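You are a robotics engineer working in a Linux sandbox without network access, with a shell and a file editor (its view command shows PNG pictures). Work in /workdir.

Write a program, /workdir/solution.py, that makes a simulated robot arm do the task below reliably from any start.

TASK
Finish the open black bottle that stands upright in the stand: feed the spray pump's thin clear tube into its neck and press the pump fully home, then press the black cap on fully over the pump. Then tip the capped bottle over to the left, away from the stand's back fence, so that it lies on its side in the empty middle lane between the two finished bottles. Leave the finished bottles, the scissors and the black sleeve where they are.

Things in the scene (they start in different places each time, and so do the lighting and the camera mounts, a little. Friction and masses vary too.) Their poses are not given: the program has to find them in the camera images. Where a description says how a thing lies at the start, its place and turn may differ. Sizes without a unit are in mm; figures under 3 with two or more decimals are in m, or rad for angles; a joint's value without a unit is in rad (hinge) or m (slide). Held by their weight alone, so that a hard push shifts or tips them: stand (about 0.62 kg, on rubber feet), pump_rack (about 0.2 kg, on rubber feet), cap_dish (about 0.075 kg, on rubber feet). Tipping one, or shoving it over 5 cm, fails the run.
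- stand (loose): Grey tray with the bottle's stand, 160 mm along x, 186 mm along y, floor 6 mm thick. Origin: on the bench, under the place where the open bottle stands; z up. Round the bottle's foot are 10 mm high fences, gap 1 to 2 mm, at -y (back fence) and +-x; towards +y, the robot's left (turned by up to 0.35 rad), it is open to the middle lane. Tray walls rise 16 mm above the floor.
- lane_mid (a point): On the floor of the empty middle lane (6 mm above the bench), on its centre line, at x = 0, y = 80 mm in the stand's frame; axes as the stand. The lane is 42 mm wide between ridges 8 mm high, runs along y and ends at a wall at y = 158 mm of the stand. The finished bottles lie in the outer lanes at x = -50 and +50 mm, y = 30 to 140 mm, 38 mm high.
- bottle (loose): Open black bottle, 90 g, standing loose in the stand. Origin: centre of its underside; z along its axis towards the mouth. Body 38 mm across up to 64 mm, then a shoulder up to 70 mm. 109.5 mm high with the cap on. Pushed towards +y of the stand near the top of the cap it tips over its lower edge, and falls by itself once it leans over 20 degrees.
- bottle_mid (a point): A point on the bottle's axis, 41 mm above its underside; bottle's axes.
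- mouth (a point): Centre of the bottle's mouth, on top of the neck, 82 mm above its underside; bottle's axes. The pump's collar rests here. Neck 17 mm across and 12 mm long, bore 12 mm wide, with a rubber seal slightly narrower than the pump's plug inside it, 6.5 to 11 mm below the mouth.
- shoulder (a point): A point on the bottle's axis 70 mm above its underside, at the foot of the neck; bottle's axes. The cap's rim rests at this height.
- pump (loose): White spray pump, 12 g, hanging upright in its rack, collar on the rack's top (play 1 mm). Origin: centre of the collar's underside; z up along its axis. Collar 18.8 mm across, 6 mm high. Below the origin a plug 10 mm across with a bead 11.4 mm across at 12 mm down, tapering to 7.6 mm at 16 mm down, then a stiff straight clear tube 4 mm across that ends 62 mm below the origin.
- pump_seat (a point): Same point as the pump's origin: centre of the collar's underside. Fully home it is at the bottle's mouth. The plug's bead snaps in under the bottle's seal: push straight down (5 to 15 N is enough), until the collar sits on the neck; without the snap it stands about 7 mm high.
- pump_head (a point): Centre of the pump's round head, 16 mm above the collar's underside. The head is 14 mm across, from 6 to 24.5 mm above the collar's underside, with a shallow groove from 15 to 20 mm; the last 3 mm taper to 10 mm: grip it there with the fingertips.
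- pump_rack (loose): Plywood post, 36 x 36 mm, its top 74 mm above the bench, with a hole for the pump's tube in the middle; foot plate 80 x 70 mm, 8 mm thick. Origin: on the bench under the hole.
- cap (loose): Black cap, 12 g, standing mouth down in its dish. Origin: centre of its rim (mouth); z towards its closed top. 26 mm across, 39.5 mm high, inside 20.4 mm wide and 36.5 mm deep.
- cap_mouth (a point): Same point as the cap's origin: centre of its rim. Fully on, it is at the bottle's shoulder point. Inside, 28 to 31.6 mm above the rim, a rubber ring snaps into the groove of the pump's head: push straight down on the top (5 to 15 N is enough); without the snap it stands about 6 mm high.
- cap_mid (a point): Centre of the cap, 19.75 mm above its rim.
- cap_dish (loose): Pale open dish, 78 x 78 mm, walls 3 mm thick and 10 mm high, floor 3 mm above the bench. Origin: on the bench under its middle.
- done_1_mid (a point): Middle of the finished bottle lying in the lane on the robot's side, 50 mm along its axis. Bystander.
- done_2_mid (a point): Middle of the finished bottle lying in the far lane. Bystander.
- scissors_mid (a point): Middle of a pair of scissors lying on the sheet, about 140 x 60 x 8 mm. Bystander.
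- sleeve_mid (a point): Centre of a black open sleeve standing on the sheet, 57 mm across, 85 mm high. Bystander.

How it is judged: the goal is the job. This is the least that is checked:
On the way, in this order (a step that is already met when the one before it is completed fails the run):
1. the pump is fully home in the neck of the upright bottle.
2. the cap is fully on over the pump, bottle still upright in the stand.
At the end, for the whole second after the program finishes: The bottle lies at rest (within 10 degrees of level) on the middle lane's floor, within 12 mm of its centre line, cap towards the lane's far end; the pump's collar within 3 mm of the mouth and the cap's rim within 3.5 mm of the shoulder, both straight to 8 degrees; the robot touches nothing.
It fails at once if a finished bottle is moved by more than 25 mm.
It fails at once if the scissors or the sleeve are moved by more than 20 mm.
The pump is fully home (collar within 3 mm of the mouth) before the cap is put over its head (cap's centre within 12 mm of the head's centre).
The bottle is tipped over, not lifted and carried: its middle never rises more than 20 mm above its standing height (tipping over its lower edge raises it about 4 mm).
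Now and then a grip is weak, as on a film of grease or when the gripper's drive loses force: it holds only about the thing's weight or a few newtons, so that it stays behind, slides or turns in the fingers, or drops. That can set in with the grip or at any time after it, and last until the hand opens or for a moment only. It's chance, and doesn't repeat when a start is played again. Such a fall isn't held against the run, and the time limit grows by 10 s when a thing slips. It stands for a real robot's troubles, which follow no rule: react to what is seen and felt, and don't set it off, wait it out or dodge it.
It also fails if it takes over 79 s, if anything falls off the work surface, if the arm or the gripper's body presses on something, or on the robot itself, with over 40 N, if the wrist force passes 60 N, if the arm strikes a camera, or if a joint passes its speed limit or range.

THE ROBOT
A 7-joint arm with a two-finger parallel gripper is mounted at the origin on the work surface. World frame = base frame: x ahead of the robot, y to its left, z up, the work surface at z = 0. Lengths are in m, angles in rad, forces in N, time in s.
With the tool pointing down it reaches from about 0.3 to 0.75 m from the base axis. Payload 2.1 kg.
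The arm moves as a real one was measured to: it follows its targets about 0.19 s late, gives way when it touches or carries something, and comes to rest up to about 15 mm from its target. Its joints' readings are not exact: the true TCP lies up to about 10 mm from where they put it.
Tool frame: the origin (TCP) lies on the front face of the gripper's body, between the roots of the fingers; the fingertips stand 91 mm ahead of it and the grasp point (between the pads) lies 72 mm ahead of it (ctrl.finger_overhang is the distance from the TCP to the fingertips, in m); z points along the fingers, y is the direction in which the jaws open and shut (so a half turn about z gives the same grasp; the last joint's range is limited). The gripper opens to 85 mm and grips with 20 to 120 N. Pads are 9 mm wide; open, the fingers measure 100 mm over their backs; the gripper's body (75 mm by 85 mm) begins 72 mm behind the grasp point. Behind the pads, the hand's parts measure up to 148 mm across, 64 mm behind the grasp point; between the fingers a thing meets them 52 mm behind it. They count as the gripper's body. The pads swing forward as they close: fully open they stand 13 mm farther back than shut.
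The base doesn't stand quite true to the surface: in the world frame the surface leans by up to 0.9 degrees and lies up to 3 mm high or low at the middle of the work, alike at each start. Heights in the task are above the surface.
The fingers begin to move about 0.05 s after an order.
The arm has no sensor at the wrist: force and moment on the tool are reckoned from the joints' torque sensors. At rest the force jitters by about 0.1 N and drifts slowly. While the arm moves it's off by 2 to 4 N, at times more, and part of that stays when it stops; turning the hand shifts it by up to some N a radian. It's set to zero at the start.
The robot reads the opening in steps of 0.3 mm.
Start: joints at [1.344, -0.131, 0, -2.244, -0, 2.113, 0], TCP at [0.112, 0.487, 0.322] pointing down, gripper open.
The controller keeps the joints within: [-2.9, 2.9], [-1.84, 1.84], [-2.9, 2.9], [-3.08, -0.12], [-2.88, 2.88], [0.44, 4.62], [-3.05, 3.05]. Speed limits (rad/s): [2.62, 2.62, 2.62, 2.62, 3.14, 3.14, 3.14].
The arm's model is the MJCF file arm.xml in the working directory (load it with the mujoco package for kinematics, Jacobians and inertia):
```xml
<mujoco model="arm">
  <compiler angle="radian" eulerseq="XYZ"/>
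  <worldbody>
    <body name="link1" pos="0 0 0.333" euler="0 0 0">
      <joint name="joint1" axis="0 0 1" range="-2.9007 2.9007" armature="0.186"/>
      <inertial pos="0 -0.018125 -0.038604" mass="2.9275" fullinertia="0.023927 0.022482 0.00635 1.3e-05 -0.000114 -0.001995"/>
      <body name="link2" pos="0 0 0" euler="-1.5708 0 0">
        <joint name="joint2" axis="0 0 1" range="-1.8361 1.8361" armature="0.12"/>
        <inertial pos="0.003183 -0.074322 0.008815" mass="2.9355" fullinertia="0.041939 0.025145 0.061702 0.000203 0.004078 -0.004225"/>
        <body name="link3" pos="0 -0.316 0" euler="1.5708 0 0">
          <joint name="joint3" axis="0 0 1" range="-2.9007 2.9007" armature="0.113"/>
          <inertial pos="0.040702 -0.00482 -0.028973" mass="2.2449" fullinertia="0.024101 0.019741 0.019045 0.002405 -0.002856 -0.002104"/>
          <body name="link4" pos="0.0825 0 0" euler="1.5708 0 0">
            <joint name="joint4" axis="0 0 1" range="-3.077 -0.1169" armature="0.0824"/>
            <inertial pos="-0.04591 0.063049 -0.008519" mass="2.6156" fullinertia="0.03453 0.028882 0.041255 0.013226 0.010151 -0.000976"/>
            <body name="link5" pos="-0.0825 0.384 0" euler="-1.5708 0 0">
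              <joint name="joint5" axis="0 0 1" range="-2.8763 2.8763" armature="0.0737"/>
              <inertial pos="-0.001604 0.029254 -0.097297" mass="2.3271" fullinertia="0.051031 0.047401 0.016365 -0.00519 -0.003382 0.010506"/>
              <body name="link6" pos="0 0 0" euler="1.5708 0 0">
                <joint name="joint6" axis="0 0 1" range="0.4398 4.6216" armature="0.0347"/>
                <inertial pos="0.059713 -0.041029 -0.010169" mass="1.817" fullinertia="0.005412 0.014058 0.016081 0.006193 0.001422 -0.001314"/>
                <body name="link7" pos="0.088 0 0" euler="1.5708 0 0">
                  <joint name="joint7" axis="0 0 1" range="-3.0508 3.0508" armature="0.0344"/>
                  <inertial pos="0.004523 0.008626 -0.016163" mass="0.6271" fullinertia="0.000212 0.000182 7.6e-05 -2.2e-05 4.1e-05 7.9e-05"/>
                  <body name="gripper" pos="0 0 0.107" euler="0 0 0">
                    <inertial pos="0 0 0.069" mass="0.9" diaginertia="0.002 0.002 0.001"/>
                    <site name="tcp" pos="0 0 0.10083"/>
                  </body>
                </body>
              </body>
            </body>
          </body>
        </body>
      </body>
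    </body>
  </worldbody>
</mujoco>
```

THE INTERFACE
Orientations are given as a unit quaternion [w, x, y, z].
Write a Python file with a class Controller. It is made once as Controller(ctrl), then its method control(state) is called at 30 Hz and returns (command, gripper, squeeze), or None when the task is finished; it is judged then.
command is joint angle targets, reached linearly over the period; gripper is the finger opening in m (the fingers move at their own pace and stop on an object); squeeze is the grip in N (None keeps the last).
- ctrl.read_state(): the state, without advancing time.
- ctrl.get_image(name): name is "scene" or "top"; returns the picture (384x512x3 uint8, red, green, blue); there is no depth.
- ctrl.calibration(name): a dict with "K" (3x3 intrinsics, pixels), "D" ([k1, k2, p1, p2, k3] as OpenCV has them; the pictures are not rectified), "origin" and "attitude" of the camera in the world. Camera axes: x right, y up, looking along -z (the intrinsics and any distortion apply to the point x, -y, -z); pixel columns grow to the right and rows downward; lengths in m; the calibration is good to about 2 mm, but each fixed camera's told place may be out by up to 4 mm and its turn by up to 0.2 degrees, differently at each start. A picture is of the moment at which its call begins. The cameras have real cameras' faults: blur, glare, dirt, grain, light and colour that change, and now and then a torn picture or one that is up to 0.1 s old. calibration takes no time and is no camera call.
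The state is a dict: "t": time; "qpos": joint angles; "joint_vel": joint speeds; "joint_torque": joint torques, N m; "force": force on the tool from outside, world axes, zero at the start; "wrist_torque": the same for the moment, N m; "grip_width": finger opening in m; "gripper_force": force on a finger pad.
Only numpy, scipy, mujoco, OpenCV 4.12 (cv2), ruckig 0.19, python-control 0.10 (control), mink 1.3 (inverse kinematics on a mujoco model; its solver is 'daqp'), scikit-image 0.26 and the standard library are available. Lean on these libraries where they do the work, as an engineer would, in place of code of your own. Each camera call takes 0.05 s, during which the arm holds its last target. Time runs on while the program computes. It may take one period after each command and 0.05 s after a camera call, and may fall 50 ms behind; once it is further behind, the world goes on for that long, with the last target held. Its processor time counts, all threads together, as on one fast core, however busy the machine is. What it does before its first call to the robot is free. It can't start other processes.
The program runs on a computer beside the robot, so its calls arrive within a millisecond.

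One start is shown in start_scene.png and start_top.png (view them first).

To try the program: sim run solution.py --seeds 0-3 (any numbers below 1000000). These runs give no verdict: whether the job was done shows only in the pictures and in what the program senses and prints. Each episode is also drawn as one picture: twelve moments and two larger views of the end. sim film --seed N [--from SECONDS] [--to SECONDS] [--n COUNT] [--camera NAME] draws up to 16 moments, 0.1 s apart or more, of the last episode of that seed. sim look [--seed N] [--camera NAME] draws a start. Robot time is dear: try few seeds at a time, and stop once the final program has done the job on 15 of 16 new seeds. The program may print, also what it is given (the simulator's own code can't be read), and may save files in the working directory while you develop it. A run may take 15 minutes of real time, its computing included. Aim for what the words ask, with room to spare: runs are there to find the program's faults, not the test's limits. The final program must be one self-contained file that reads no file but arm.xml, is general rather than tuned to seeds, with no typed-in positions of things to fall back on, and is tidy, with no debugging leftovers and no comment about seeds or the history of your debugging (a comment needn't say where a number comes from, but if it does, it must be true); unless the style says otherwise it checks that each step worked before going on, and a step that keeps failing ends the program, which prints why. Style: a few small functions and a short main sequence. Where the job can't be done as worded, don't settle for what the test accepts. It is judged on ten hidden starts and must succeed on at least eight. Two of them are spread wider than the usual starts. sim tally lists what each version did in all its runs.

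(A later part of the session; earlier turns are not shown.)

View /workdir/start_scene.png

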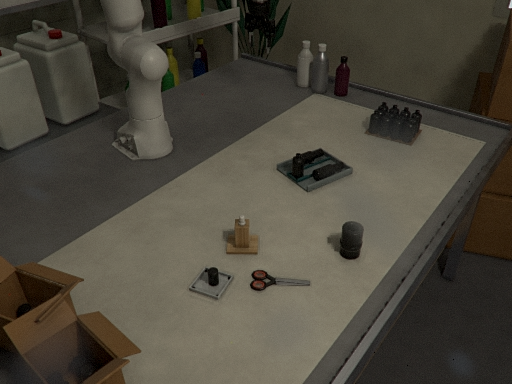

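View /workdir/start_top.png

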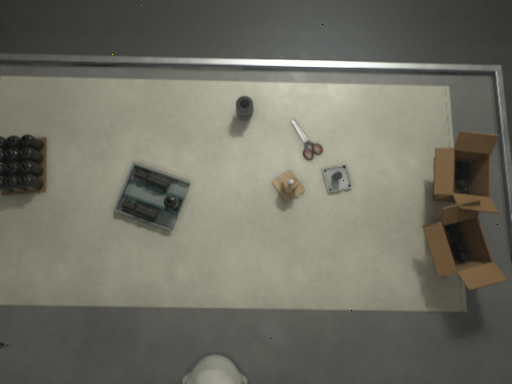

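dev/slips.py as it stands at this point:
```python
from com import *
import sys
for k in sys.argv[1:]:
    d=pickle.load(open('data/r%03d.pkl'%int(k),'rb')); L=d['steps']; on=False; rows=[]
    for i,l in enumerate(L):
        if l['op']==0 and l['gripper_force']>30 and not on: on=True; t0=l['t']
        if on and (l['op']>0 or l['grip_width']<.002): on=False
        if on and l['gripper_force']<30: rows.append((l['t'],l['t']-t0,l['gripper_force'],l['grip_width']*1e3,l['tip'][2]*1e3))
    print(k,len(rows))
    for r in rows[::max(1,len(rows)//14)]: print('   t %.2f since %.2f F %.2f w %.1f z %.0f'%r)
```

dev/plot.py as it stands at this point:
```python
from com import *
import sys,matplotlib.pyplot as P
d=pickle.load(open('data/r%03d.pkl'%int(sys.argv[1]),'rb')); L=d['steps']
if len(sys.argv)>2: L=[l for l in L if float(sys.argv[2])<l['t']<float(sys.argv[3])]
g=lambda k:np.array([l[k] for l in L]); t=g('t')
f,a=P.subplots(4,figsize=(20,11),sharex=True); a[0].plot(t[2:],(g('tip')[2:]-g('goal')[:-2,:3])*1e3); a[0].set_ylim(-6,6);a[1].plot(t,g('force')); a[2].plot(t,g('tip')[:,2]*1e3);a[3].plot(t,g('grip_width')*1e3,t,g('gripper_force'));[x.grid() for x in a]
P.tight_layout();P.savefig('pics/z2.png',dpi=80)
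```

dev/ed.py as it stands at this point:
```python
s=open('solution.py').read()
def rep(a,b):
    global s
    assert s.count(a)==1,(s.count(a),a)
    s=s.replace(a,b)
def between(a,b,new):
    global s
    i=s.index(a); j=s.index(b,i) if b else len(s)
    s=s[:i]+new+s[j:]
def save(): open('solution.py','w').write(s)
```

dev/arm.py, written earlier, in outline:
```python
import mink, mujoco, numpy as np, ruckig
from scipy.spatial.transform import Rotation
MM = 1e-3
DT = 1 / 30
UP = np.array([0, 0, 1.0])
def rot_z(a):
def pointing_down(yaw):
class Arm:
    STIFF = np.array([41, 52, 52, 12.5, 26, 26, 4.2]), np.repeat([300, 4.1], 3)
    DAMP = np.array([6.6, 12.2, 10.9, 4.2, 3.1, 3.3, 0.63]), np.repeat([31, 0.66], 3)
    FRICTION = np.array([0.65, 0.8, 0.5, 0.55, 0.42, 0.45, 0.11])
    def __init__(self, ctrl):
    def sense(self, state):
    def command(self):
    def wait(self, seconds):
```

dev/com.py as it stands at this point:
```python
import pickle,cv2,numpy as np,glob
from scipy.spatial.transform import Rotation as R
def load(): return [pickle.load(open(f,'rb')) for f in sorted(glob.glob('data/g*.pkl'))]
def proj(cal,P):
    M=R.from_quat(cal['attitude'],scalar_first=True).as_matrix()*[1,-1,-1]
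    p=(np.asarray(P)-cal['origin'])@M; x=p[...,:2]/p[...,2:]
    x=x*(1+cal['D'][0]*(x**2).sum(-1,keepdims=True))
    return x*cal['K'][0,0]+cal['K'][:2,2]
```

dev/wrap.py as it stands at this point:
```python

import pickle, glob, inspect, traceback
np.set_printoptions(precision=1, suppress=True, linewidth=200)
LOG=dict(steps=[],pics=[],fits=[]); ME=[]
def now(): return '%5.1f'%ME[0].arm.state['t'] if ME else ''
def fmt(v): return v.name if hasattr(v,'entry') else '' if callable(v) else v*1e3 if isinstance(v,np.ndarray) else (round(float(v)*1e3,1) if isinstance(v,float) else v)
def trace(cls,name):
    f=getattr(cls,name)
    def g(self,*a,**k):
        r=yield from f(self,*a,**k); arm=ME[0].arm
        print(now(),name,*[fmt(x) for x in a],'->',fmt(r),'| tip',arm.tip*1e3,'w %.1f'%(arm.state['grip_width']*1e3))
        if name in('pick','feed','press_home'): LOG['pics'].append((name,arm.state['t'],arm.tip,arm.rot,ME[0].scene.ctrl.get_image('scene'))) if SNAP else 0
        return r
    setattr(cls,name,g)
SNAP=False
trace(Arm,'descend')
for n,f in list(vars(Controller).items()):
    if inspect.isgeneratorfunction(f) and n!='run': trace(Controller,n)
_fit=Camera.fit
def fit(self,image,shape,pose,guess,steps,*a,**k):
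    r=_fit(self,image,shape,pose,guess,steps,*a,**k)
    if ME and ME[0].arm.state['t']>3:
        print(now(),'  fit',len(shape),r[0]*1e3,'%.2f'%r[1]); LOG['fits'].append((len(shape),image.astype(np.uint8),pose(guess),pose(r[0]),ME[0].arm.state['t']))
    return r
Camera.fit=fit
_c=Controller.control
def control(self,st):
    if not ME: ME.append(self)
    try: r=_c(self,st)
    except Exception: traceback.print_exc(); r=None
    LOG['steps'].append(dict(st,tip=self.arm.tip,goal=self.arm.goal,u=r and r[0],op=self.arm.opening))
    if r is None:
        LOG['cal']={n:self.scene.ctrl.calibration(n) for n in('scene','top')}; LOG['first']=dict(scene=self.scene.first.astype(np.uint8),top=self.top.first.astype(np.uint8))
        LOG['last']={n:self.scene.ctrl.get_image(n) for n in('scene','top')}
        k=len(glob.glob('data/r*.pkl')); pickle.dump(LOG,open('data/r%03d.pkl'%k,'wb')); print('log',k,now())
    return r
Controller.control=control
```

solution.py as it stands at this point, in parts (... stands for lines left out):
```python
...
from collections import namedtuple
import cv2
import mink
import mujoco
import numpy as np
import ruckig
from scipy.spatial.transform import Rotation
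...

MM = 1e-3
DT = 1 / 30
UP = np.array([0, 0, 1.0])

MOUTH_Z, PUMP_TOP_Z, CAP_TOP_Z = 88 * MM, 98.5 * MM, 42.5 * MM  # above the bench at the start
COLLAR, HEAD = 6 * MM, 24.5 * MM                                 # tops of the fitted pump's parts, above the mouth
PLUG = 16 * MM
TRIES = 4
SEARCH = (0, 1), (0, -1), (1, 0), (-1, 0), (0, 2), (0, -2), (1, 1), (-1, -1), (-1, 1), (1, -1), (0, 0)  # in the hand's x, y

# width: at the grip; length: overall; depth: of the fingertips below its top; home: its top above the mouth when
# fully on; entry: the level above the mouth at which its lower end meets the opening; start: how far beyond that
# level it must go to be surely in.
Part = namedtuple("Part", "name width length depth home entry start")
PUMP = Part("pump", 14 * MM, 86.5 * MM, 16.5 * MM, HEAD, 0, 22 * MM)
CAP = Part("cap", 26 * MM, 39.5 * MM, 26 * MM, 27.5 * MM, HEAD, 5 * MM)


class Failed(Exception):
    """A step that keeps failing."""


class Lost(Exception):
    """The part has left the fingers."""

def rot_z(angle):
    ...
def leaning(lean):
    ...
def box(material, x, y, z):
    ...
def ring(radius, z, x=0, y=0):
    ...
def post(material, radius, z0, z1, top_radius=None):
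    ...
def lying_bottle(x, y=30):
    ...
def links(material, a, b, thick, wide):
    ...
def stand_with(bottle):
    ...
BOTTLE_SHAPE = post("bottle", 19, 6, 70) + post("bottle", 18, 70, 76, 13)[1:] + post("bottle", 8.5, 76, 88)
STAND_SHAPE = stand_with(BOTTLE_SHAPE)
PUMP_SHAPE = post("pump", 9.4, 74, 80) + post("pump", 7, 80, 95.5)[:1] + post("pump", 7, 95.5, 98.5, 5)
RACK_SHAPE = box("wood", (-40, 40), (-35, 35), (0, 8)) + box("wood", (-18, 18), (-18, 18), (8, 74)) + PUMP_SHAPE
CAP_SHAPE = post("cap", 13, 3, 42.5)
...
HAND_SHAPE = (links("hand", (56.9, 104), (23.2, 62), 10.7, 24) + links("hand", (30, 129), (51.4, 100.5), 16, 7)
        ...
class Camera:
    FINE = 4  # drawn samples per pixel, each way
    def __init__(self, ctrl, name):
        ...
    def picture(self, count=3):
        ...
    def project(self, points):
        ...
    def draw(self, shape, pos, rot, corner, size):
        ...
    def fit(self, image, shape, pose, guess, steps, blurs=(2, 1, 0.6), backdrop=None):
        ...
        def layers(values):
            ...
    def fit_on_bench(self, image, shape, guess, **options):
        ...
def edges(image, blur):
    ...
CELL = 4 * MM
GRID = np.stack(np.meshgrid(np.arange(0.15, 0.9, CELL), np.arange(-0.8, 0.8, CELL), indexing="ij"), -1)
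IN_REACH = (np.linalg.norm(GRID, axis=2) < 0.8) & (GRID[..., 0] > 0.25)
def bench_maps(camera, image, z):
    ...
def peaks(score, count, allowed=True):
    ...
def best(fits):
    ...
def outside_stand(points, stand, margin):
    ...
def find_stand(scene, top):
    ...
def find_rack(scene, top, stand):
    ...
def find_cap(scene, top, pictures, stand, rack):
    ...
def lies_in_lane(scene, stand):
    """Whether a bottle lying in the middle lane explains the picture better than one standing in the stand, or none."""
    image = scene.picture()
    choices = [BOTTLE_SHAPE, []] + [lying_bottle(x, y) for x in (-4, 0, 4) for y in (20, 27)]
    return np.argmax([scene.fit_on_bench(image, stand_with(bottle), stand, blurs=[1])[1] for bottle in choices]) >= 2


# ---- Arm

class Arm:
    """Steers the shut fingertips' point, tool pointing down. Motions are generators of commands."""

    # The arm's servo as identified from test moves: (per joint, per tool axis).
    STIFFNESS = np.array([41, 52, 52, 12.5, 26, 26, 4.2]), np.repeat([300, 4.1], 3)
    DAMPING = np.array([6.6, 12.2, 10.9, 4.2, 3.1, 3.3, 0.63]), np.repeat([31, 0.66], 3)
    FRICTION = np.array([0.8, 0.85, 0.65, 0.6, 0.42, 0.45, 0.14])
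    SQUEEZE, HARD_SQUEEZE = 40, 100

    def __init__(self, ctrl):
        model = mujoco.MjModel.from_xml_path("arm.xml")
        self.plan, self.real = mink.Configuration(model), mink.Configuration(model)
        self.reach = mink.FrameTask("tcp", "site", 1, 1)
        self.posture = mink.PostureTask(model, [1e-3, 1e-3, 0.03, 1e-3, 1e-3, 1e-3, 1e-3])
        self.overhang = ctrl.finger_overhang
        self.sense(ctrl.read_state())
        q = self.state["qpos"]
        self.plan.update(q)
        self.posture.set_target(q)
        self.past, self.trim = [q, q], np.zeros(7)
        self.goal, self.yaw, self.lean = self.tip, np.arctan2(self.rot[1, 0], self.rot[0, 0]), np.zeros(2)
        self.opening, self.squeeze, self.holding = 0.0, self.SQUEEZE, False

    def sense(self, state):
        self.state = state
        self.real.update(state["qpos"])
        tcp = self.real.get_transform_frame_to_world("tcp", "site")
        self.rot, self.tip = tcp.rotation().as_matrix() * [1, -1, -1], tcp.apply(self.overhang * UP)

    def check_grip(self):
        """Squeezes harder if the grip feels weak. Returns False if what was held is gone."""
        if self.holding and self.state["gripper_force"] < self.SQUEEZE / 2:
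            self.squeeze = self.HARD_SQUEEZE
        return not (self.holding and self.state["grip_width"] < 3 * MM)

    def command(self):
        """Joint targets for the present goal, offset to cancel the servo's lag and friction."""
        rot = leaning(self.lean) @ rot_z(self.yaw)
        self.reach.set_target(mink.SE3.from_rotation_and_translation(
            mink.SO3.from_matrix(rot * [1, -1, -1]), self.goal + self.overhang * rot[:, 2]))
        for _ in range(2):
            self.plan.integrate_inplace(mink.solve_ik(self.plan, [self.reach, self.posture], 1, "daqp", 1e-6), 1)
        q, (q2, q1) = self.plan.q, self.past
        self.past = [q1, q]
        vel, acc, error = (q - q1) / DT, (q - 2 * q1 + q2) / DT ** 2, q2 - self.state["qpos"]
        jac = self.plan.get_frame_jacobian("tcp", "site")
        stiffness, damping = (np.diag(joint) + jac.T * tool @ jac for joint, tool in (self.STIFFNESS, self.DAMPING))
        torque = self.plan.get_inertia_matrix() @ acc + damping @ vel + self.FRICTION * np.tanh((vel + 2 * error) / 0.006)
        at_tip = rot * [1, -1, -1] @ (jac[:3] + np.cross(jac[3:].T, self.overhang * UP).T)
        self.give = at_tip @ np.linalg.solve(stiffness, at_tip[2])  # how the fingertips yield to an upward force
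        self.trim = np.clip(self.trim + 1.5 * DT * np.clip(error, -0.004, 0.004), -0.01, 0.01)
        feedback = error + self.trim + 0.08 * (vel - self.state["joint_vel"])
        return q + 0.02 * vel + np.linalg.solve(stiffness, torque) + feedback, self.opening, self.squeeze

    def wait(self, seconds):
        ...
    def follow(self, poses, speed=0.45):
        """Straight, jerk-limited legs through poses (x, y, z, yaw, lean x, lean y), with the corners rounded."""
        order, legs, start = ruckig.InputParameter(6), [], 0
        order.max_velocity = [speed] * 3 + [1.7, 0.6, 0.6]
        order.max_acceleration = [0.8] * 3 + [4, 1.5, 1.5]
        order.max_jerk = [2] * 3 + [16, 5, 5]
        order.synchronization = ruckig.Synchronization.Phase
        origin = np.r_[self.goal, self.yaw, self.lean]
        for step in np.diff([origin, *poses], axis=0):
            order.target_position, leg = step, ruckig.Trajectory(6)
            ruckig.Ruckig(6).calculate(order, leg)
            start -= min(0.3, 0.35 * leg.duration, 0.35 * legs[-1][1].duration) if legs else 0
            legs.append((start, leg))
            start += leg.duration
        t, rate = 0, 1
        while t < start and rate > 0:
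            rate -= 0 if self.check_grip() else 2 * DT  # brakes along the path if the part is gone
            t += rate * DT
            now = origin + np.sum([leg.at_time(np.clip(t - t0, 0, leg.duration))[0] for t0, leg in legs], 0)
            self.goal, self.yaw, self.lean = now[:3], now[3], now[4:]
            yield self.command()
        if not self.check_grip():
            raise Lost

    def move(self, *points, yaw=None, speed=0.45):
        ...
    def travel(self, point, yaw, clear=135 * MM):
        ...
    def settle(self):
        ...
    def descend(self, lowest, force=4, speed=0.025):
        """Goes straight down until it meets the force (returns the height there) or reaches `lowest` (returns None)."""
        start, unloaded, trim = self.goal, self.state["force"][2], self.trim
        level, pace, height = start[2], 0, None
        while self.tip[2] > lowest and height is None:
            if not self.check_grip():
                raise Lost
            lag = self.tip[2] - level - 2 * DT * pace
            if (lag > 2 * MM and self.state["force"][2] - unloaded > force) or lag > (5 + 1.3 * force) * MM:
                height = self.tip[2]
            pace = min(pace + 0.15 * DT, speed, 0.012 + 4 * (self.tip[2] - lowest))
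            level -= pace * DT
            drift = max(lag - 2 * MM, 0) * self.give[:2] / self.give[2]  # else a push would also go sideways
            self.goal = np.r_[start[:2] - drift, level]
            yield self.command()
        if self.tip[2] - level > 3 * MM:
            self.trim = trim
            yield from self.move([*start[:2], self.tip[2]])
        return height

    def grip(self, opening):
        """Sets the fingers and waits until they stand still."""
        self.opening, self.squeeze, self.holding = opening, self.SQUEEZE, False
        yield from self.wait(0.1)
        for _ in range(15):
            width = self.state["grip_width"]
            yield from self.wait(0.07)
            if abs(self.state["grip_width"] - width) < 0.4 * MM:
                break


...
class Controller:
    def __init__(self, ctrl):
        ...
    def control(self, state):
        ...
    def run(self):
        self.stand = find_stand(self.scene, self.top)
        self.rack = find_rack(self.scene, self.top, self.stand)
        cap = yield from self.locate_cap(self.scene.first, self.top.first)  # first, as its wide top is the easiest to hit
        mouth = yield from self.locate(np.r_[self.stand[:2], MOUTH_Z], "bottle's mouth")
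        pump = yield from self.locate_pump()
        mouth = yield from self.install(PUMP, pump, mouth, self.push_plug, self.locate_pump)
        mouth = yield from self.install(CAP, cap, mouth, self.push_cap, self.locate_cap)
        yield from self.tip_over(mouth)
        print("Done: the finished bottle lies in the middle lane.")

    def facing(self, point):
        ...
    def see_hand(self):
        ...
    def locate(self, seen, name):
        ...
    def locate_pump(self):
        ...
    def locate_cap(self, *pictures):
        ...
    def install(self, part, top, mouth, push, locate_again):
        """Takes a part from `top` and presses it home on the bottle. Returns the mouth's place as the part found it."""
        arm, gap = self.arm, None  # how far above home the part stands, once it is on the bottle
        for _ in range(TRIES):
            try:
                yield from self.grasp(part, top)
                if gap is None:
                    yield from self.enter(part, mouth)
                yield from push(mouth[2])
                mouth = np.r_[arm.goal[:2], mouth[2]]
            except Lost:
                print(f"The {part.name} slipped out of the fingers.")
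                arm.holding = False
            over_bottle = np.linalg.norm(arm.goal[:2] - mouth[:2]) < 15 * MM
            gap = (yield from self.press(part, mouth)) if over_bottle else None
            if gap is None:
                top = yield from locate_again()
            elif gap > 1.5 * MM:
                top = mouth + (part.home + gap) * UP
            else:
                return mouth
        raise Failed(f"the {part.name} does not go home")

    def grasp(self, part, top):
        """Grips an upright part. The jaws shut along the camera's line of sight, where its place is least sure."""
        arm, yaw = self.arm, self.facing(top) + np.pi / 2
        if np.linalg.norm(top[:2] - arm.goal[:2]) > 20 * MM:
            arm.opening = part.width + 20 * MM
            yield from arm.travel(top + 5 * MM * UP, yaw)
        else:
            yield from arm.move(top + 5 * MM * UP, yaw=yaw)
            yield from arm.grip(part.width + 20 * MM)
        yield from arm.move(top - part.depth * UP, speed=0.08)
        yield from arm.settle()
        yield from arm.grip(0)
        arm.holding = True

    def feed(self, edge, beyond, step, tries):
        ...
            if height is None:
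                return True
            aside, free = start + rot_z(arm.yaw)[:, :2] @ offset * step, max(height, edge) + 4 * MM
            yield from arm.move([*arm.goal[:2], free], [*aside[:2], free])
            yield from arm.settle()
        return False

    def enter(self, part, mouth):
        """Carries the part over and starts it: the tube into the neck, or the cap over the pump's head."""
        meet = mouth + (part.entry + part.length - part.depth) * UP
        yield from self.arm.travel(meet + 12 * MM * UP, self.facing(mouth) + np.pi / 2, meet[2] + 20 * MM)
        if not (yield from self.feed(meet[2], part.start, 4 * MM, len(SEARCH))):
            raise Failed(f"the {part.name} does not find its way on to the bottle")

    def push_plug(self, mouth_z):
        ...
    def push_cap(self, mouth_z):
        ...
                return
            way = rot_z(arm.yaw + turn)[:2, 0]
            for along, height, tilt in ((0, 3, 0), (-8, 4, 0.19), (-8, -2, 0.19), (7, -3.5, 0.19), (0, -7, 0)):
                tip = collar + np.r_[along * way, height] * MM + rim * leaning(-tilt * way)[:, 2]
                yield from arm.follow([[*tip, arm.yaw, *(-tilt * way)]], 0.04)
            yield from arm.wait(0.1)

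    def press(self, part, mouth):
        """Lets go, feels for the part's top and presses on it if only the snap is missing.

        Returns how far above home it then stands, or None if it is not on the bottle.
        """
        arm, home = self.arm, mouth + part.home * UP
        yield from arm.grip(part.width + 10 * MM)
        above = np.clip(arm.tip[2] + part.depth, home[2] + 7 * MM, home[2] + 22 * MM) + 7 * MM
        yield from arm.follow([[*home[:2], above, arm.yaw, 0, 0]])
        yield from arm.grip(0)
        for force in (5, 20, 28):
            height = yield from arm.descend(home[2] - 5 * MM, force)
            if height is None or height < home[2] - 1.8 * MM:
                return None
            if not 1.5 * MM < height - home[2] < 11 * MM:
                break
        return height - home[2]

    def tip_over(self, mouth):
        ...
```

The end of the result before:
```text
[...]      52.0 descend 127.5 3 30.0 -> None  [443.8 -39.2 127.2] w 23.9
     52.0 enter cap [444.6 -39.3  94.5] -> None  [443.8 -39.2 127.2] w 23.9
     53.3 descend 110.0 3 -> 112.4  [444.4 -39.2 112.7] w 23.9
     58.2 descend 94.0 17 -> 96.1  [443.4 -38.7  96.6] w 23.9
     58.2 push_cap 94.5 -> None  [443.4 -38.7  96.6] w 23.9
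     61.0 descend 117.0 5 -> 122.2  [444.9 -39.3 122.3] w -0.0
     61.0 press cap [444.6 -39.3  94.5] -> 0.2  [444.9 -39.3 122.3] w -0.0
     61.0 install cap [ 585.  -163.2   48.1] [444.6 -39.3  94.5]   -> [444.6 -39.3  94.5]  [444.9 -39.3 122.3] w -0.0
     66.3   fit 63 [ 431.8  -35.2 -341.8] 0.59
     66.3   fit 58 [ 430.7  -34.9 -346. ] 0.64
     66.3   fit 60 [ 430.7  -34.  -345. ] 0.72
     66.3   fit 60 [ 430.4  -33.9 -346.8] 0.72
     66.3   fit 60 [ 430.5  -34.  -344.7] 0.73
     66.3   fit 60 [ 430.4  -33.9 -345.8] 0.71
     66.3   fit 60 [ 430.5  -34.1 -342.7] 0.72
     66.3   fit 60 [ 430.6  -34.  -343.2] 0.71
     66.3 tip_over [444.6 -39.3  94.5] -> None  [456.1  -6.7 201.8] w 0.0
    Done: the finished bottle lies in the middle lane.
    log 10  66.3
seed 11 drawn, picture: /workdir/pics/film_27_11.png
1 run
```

```bash
cd /workdir; sed -i "s/if inspect.isgeneratorfunction(f) and n!='run'/if inspect.isgeneratorfunction(f) and n not in('run','locate_cap','locate_pump','feed')/; s/if ME and ME\[0\].arm.state\['t'\]>3:/if ME and ME[0].arm.state['t']>3 and len(shape)<50:/" dev/wrap.py; python dev/slips.py 10; sim film --seed 10 --from 45.2 --to 53 --n 12 --camera scene; python dev/plot.py 9 43 60
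```

View /workdir/pics/z2.png

```text
10 28
   t 26.02 since 4.73 F 17.74 w 12.4 z 129
   t 26.09 since 4.80 F 0.00 w 21.7 z 126
   t 26.16 since 4.87 F 0.01 w 31.9 z 124
   t 26.23 since 4.93 F 0.00 w 34.9 z 123
   t 26.29 since 5.00 F 0.24 w 29.2 z 124
   t 26.36 since 5.07 F 2.14 w 19.0 z 124
   t 26.43 since 5.13 F 4.54 w 9.1 z 124
   t 35.26 since 0.23 F 10.48 w 25.3 z 22
   t 35.33 since 0.30 F 0.91 w 25.9 z 23
   t 35.39 since 0.37 F 0.34 w 25.9 z 25
   t 35.46 since 0.43 F 0.33 w 25.9 z 31
   t 35.52 since 0.50 F 0.32 w 25.9 z 40
   t 35.59 since 0.57 F 0.00 w 25.6 z 53
   t 35.66 since 0.63 F 0.00 w 16.2 z 67
picture: /workdir/pics/part_0_10.png
```

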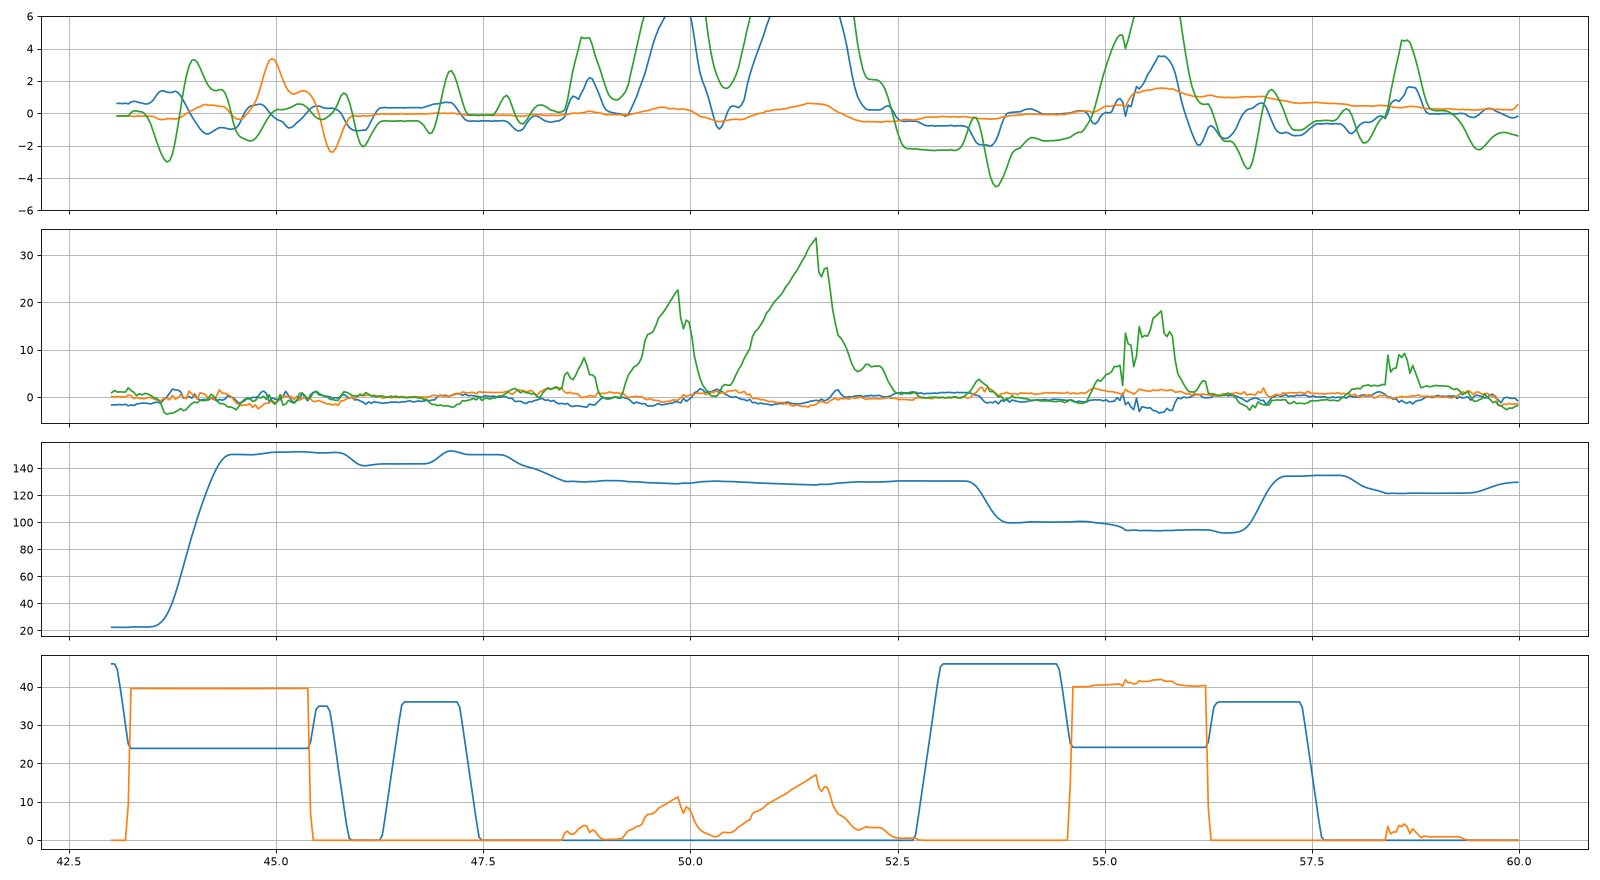

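```bash
cd /workdir; python - <<'E'
import sys; sys.path.insert(0,'dev')
from ed import *
import ed
between("# width: at the grip","class Failed",'''# width: at the grip; length: overall; depth: of the fingertips below its top; home: its top above the mouth when
# fully on; entry: the level above the mouth at which its lower end meets the opening.
Part = namedtuple("Part", "name width length depth home entry")
PUMP = Part("pump", 14 * MM, 86.5 * MM, 16.5 * MM, HEAD, 0)
CAP = Part("cap", 26 * MM, 39.5 * MM, 26 * MM, 27.5 * MM, HEAD)


''')
rep("    SQUEEZE, HARD_SQUEEZE = 40, 100\n","    SQUEEZE = 40\n")
rep("self.opening, self.squeeze, self.holding = 0.0, self.SQUEEZE, False","self.opening, self.holding = 0.0, False")
rep("self.opening, self.squeeze, self.holding = opening, self.SQUEEZE, False","self.opening, self.holding = opening, False")
rep("self.opening, self.squeeze\n","self.opening, self.SQUEEZE\n")
between("    def check_grip(","    def command(",'''    def lost(self):
        return self.holding and self.state["grip_width"] < 3 * MM

''')
rep("rate -= 0 if self.check_grip() else 2 * DT","rate -= 2 * DT if self.lost() else 0")
ed.s=ed.s.replace("if not self.check_grip():","if self.lost():")
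rep('''                if gap is None:
                    yield from self.enter(part, mouth)
                yield from push(mouth[2])
''','''                meet = mouth + (part.entry + part.length - part.depth) * UP
                if gap is None:
                    yield from arm.travel(meet + 13 * MM * UP, self.facing(mouth) + np.pi / 2, meet[2] + 26 * MM)
                yield from push(meet[2], mouth[2] + part.home - part.depth)
''')
rep("self.push_plug, self","self.push_pump, self")
between("    def enter(","    def press(",'''    def push_pump(self, meet, home):
        """Feeds the held pump in. The fingertips are at `meet` as the tube reaches the mouth, at `home` in the end."""
        if not (yield from self.feed(meet, NECK + 10 * MM, 4 * MM, len(SEARCH))):  # deeper than the bottle's shoulder
            raise Failed("the tube does not find the neck")
        yield from self.arm.descend(home + PLUG + 5 * MM, speed=0.05)
        if (yield from self.feed(home + PLUG, 4 * MM, 2.5 * MM, 5)):
            yield from self.arm.descend(home - 2 * MM, 17)

    def push_cap(self, meet, home):
        """Pushes the held cap over the pump's head and past its collar, which the rim clears by under 1 mm.

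        If the rim lands on the collar, the cap is tilted so that one side hooks down past it, then swept across,
        which draws the loose bottle into line, and straightened on the way down.
        """
        arm, rim, on_collar = self.arm, CAP.length - CAP.depth, home + NECK + COLLAR
        yield from self.feed(meet, 5 * MM, 4 * MM, 5)  # catching every time means a slid cap is already on the collar
        yield from arm.descend(on_collar - 4 * MM, 3)
        on_collar = max(on_collar, arm.tip[2]) if arm.tip[2] < on_collar - 3 * MM else arm.tip[2]
        collar, turns = np.r_[arm.goal[:2], on_collar - rim], [np.pi, np.pi / 2, 0]
        while arm.tip[2] > on_collar - 3 * MM:
            if not turns:
                return
            way = rot_z(arm.yaw + turns.pop())[:2, 0]
            for along, height, tilt in ((0, 3, 0), (-8, 4, 0.19), (-8, -2, 0.19), (7, -3.5, 0.19), (0, -7, 0)):
                tip = collar + np.r_[along * way, height] * MM + rim * leaning(-tilt * way)[:, 2]
                yield from arm.follow([[*tip, arm.yaw, *(-tilt * way)]], 0.04)
            yield from arm.wait(0.1)
        yield from arm.descend(home - 2 * MM, 17)

''')
rep('''        yield from arm.descend(on_collar - 4 * MM, 3)
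        on_collar = max(on_collar, arm.tip[2]) if arm.tip[2] < on_collar - 3 * MM else arm.tip[2]
''','''        on_collar = (yield from arm.descend(on_collar - 4 * MM, 3)) or on_collar
''')
rep("while arm.tip[2] > on_collar - 3 * MM:","while arm.tip[2] > on_collar - 3.5 * MM:")
rep("PLUG = 16 * MM\n","PLUG, NECK = 16 * MM, 12 * MM                                    # lengths below the mouth\n")
between("        above = np.clip(","        yield from arm.grip(0)\n        for force",'''        yield from arm.follow([[*(home + 22 * MM * UP), arm.yaw, 0, 0]])
''')
rep("for force in (5, 20, 28):","for force in (5, 20):")
save()
E
inj(){ (cat solution.py dev/wrap.py; echo "DROP=$2"; cat dev/inject.py) > dev/run$1.py; sim run dev/run$1.py --seeds $1 | sed 's/| tip//'; }
inj 12 '{2:1.3}' | tail -32; inj 13 '{2:0.75}' | tail -32
```

```text
      8.0 descend 29.5 -> 48.6  [ 498.4 -243.8   48.9] w -0.0
      8.0 locate [ 502.5 -244.3   42.5] cap -> [ 503.4 -249.1   48.6]  [ 498.4 -243.8   48.9] w -0.0
     11.2   fit 14 [-2.1  3.9] 0.66
     13.9 descend 87.1 -> 93.7  [535.3 118.2  93.9] w -0.0
     13.9 locate [531.8 119.3  88. ] bottle's mouth -> [534.3 119.   93.7]  [535.3 118.2  93.9] w -0.0
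     16.6   fit 14 [0.7 3.1] 0.59
     19.3 descend 97.2 -> 104.1  [576.9 -93.3 104.5] w 0.0
     19.3 locate [576.  -91.1  98.5] pump -> [577.  -93.5 104.1]  [576.9 -93.3 104.5] w 0.0
     21.3 grasp pump [577.  -93.5 104.1] -> None  [577.5 -93.4  87.1] w 11.0
     25.5 descend 141.7 3 30.0 -> None  [534.3 118.3 141.6] w 11.0
     26.3 descend 122.7 -> None  [534.8 118.6 122.7] w 11.0
     27.2 descend 113.7 3 30.0 -> 116.6  [534.8 118.7 117.3] w 11.0
     28.6 descend 113.7 3 30.0 -> None  [532.4 121.6 112.6] w 11.0
     30.0 descend 99.7 17 -> 100.8  [532.4 121.6 101.4] w 11.0
     30.0 push_pump 163.7 101.7 -> None  [532.4 121.6 101.4] w 11.0
     33.0 descend 113.2 5 -> 118.3  [533.1 121.4 118.5] w 0.0
     33.0 press pump [533.  121.1  93.7] -> 0.2  [533.1 121.4 118.5] w 0.0
     33.0 install pump [577.  -93.5 104.1] [534.3 119.   93.7]   -> [533.  121.1  93.7]  [533.1 121.4 118.5] w 0.0
     37.3 grasp cap [ 503.4 -249.1   48.6] -> None  [ 504.2 -249.    23. ] w 24.2
    INJECT  38.6 [ 503.6 -244.   155.7]
    The cap slipped out of the fingers.
     42.9   fit 2 [ 579.5 -422.2] 0.36
     42.9   fit 17 [570.1 -85.7 766.2] 0.40
     42.9   fit 2 [ 593.8 -429.1] 0.16
     47.4   fit 14 [5.7 1.8] 0.41
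     49.9 descend 41.1 -> None  [ 583.3 -432.4   40.8] w 0.0
     51.7 descend 41.1 -> None  [ 589.5 -437.9   40.4] w 0.0
     53.6 descend 41.1 -> None  [ 576.7 -427.4   40.8] w 0.0
    Stopped: the cap does not stand where it should
    log 11  54.2
seed 12 drawn, picture: /workdir/pics/film_28_12.png
1 run
      7.4 locate [ 603.  -174.    42.5] cap -> [ 610.3 -181.1   47.9]  [ 606.4 -176.    48.2] w 0.0
     10.5   fit 14 [-4.6 -0.9] 0.68
     13.2 descend 86.4 -> 93.7  [527.8  66.9  94. ] w -0.0
     13.2 locate [517.6  72.5  88. ] bottle's mouth -> [527.6  66.3  93.7]  [527.8  66.9  94. ] w -0.0
     16.1   fit 14 [ 1.5 -2.8] 0.73
     18.8 descend 97.2 -> 105.3  [ 457.8 -307.6  105.6] w 0.0
     18.8 locate [ 449.4 -298.9   98.5] pump -> [ 458.4 -308.7  105.3]  [ 457.8 -307.6  105.6] w 0.0
     20.8 grasp pump [ 458.4 -308.7  105.3] -> None  [ 458.1 -308.6   88.4] w 11.0
     25.3 descend 141.7 3 30.0 -> None  [527.5  65.7 141.6] w 11.0
     25.9 descend 122.7 -> None  [527.8  65.9 122.6] w 11.0
     26.4 descend 113.7 3 30.0 -> None  [527.5  66.1 113.5] w 11.0
     27.8 descend 99.7 17 -> 100.3  [526.6  67.4 101.1] w 11.0
     27.8 push_pump 163.7 101.7 -> None  [526.6  67.4 101.1] w 11.0
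     30.8 descend 113.2 5 -> 118.4  [527.8  66.7 118.5] w 0.0
     30.8 press pump [527.6  66.3  93.7] -> 0.1  [527.8  66.7 118.5] w 0.0
     30.8 install pump [ 458.4 -308.7  105.3] [527.6  66.3  93.7]   -> [527.6  66.3  93.7]  [527.8  66.7 118.5] w 0.0
     34.9 grasp cap [ 610.3 -181.1   47.9] -> None  [ 611.  -181.4   22.7] w 24.2
    INJECT  35.7 [ 609.5 -180.8  110.2]
    The cap slipped out of the fingers.
     40.3   fit 2 [534.6 -67.4] 0.29
     40.3   fit 2 [763.4 -11.2] 0.23
     40.3   fit 2 [ 453.2 -641. ] 0.08
     40.3   fit 17 [ 453.9 -299.2 -245.9] 0.40
     40.3   fit 2 [542.6 -78.6] 0.65
     43.6   fit 14 [-3.  -1.6] 0.58
     46.0 descend 42.3 -> None  [540.6 -74.2  42.1] w 0.0
     47.9 descend 42.3 -> None  [546.6 -83.9  41.8] w 0.0
     49.9 descend 42.3 -> None  [532.5 -66.2  41.9] w 0.0
    Stopped: the cap does not stand where it should
    log 12  50.5
seed 13 drawn, picture: /workdir/pics/film_29_13.png
1 run
```

View /workdir/pics/film_28_12.png

```bash
cd /workdir; cat > dev/t5.py <<'E'
from com import *
out=[]
for k in (11,12):
    d=pickle.load(open('data/r%03d.pkl'%k,'rb')); F=[f for f in d['fits'] if f[0]==2]; p=F[0][3][0]; r=[]
    for n,im in(('top',F[0][1]),('scene',F[-1][1])):
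        x,y=proj(d['cal'][n],p).astype(int); im=im[y-35:y+30,x-40:x+40]; r.append(cv2.resize((255*(im/im.max())**.6).astype(np.uint8),None,fx=8,fy=8,interpolation=cv2.INTER_CUBIC))
    out.append(np.hstack(r))
cv2.imwrite('pics/z.png',np.vstack(out)[...,::-1])
E
python dev/t5.py
```

View /workdir/pics/z.png

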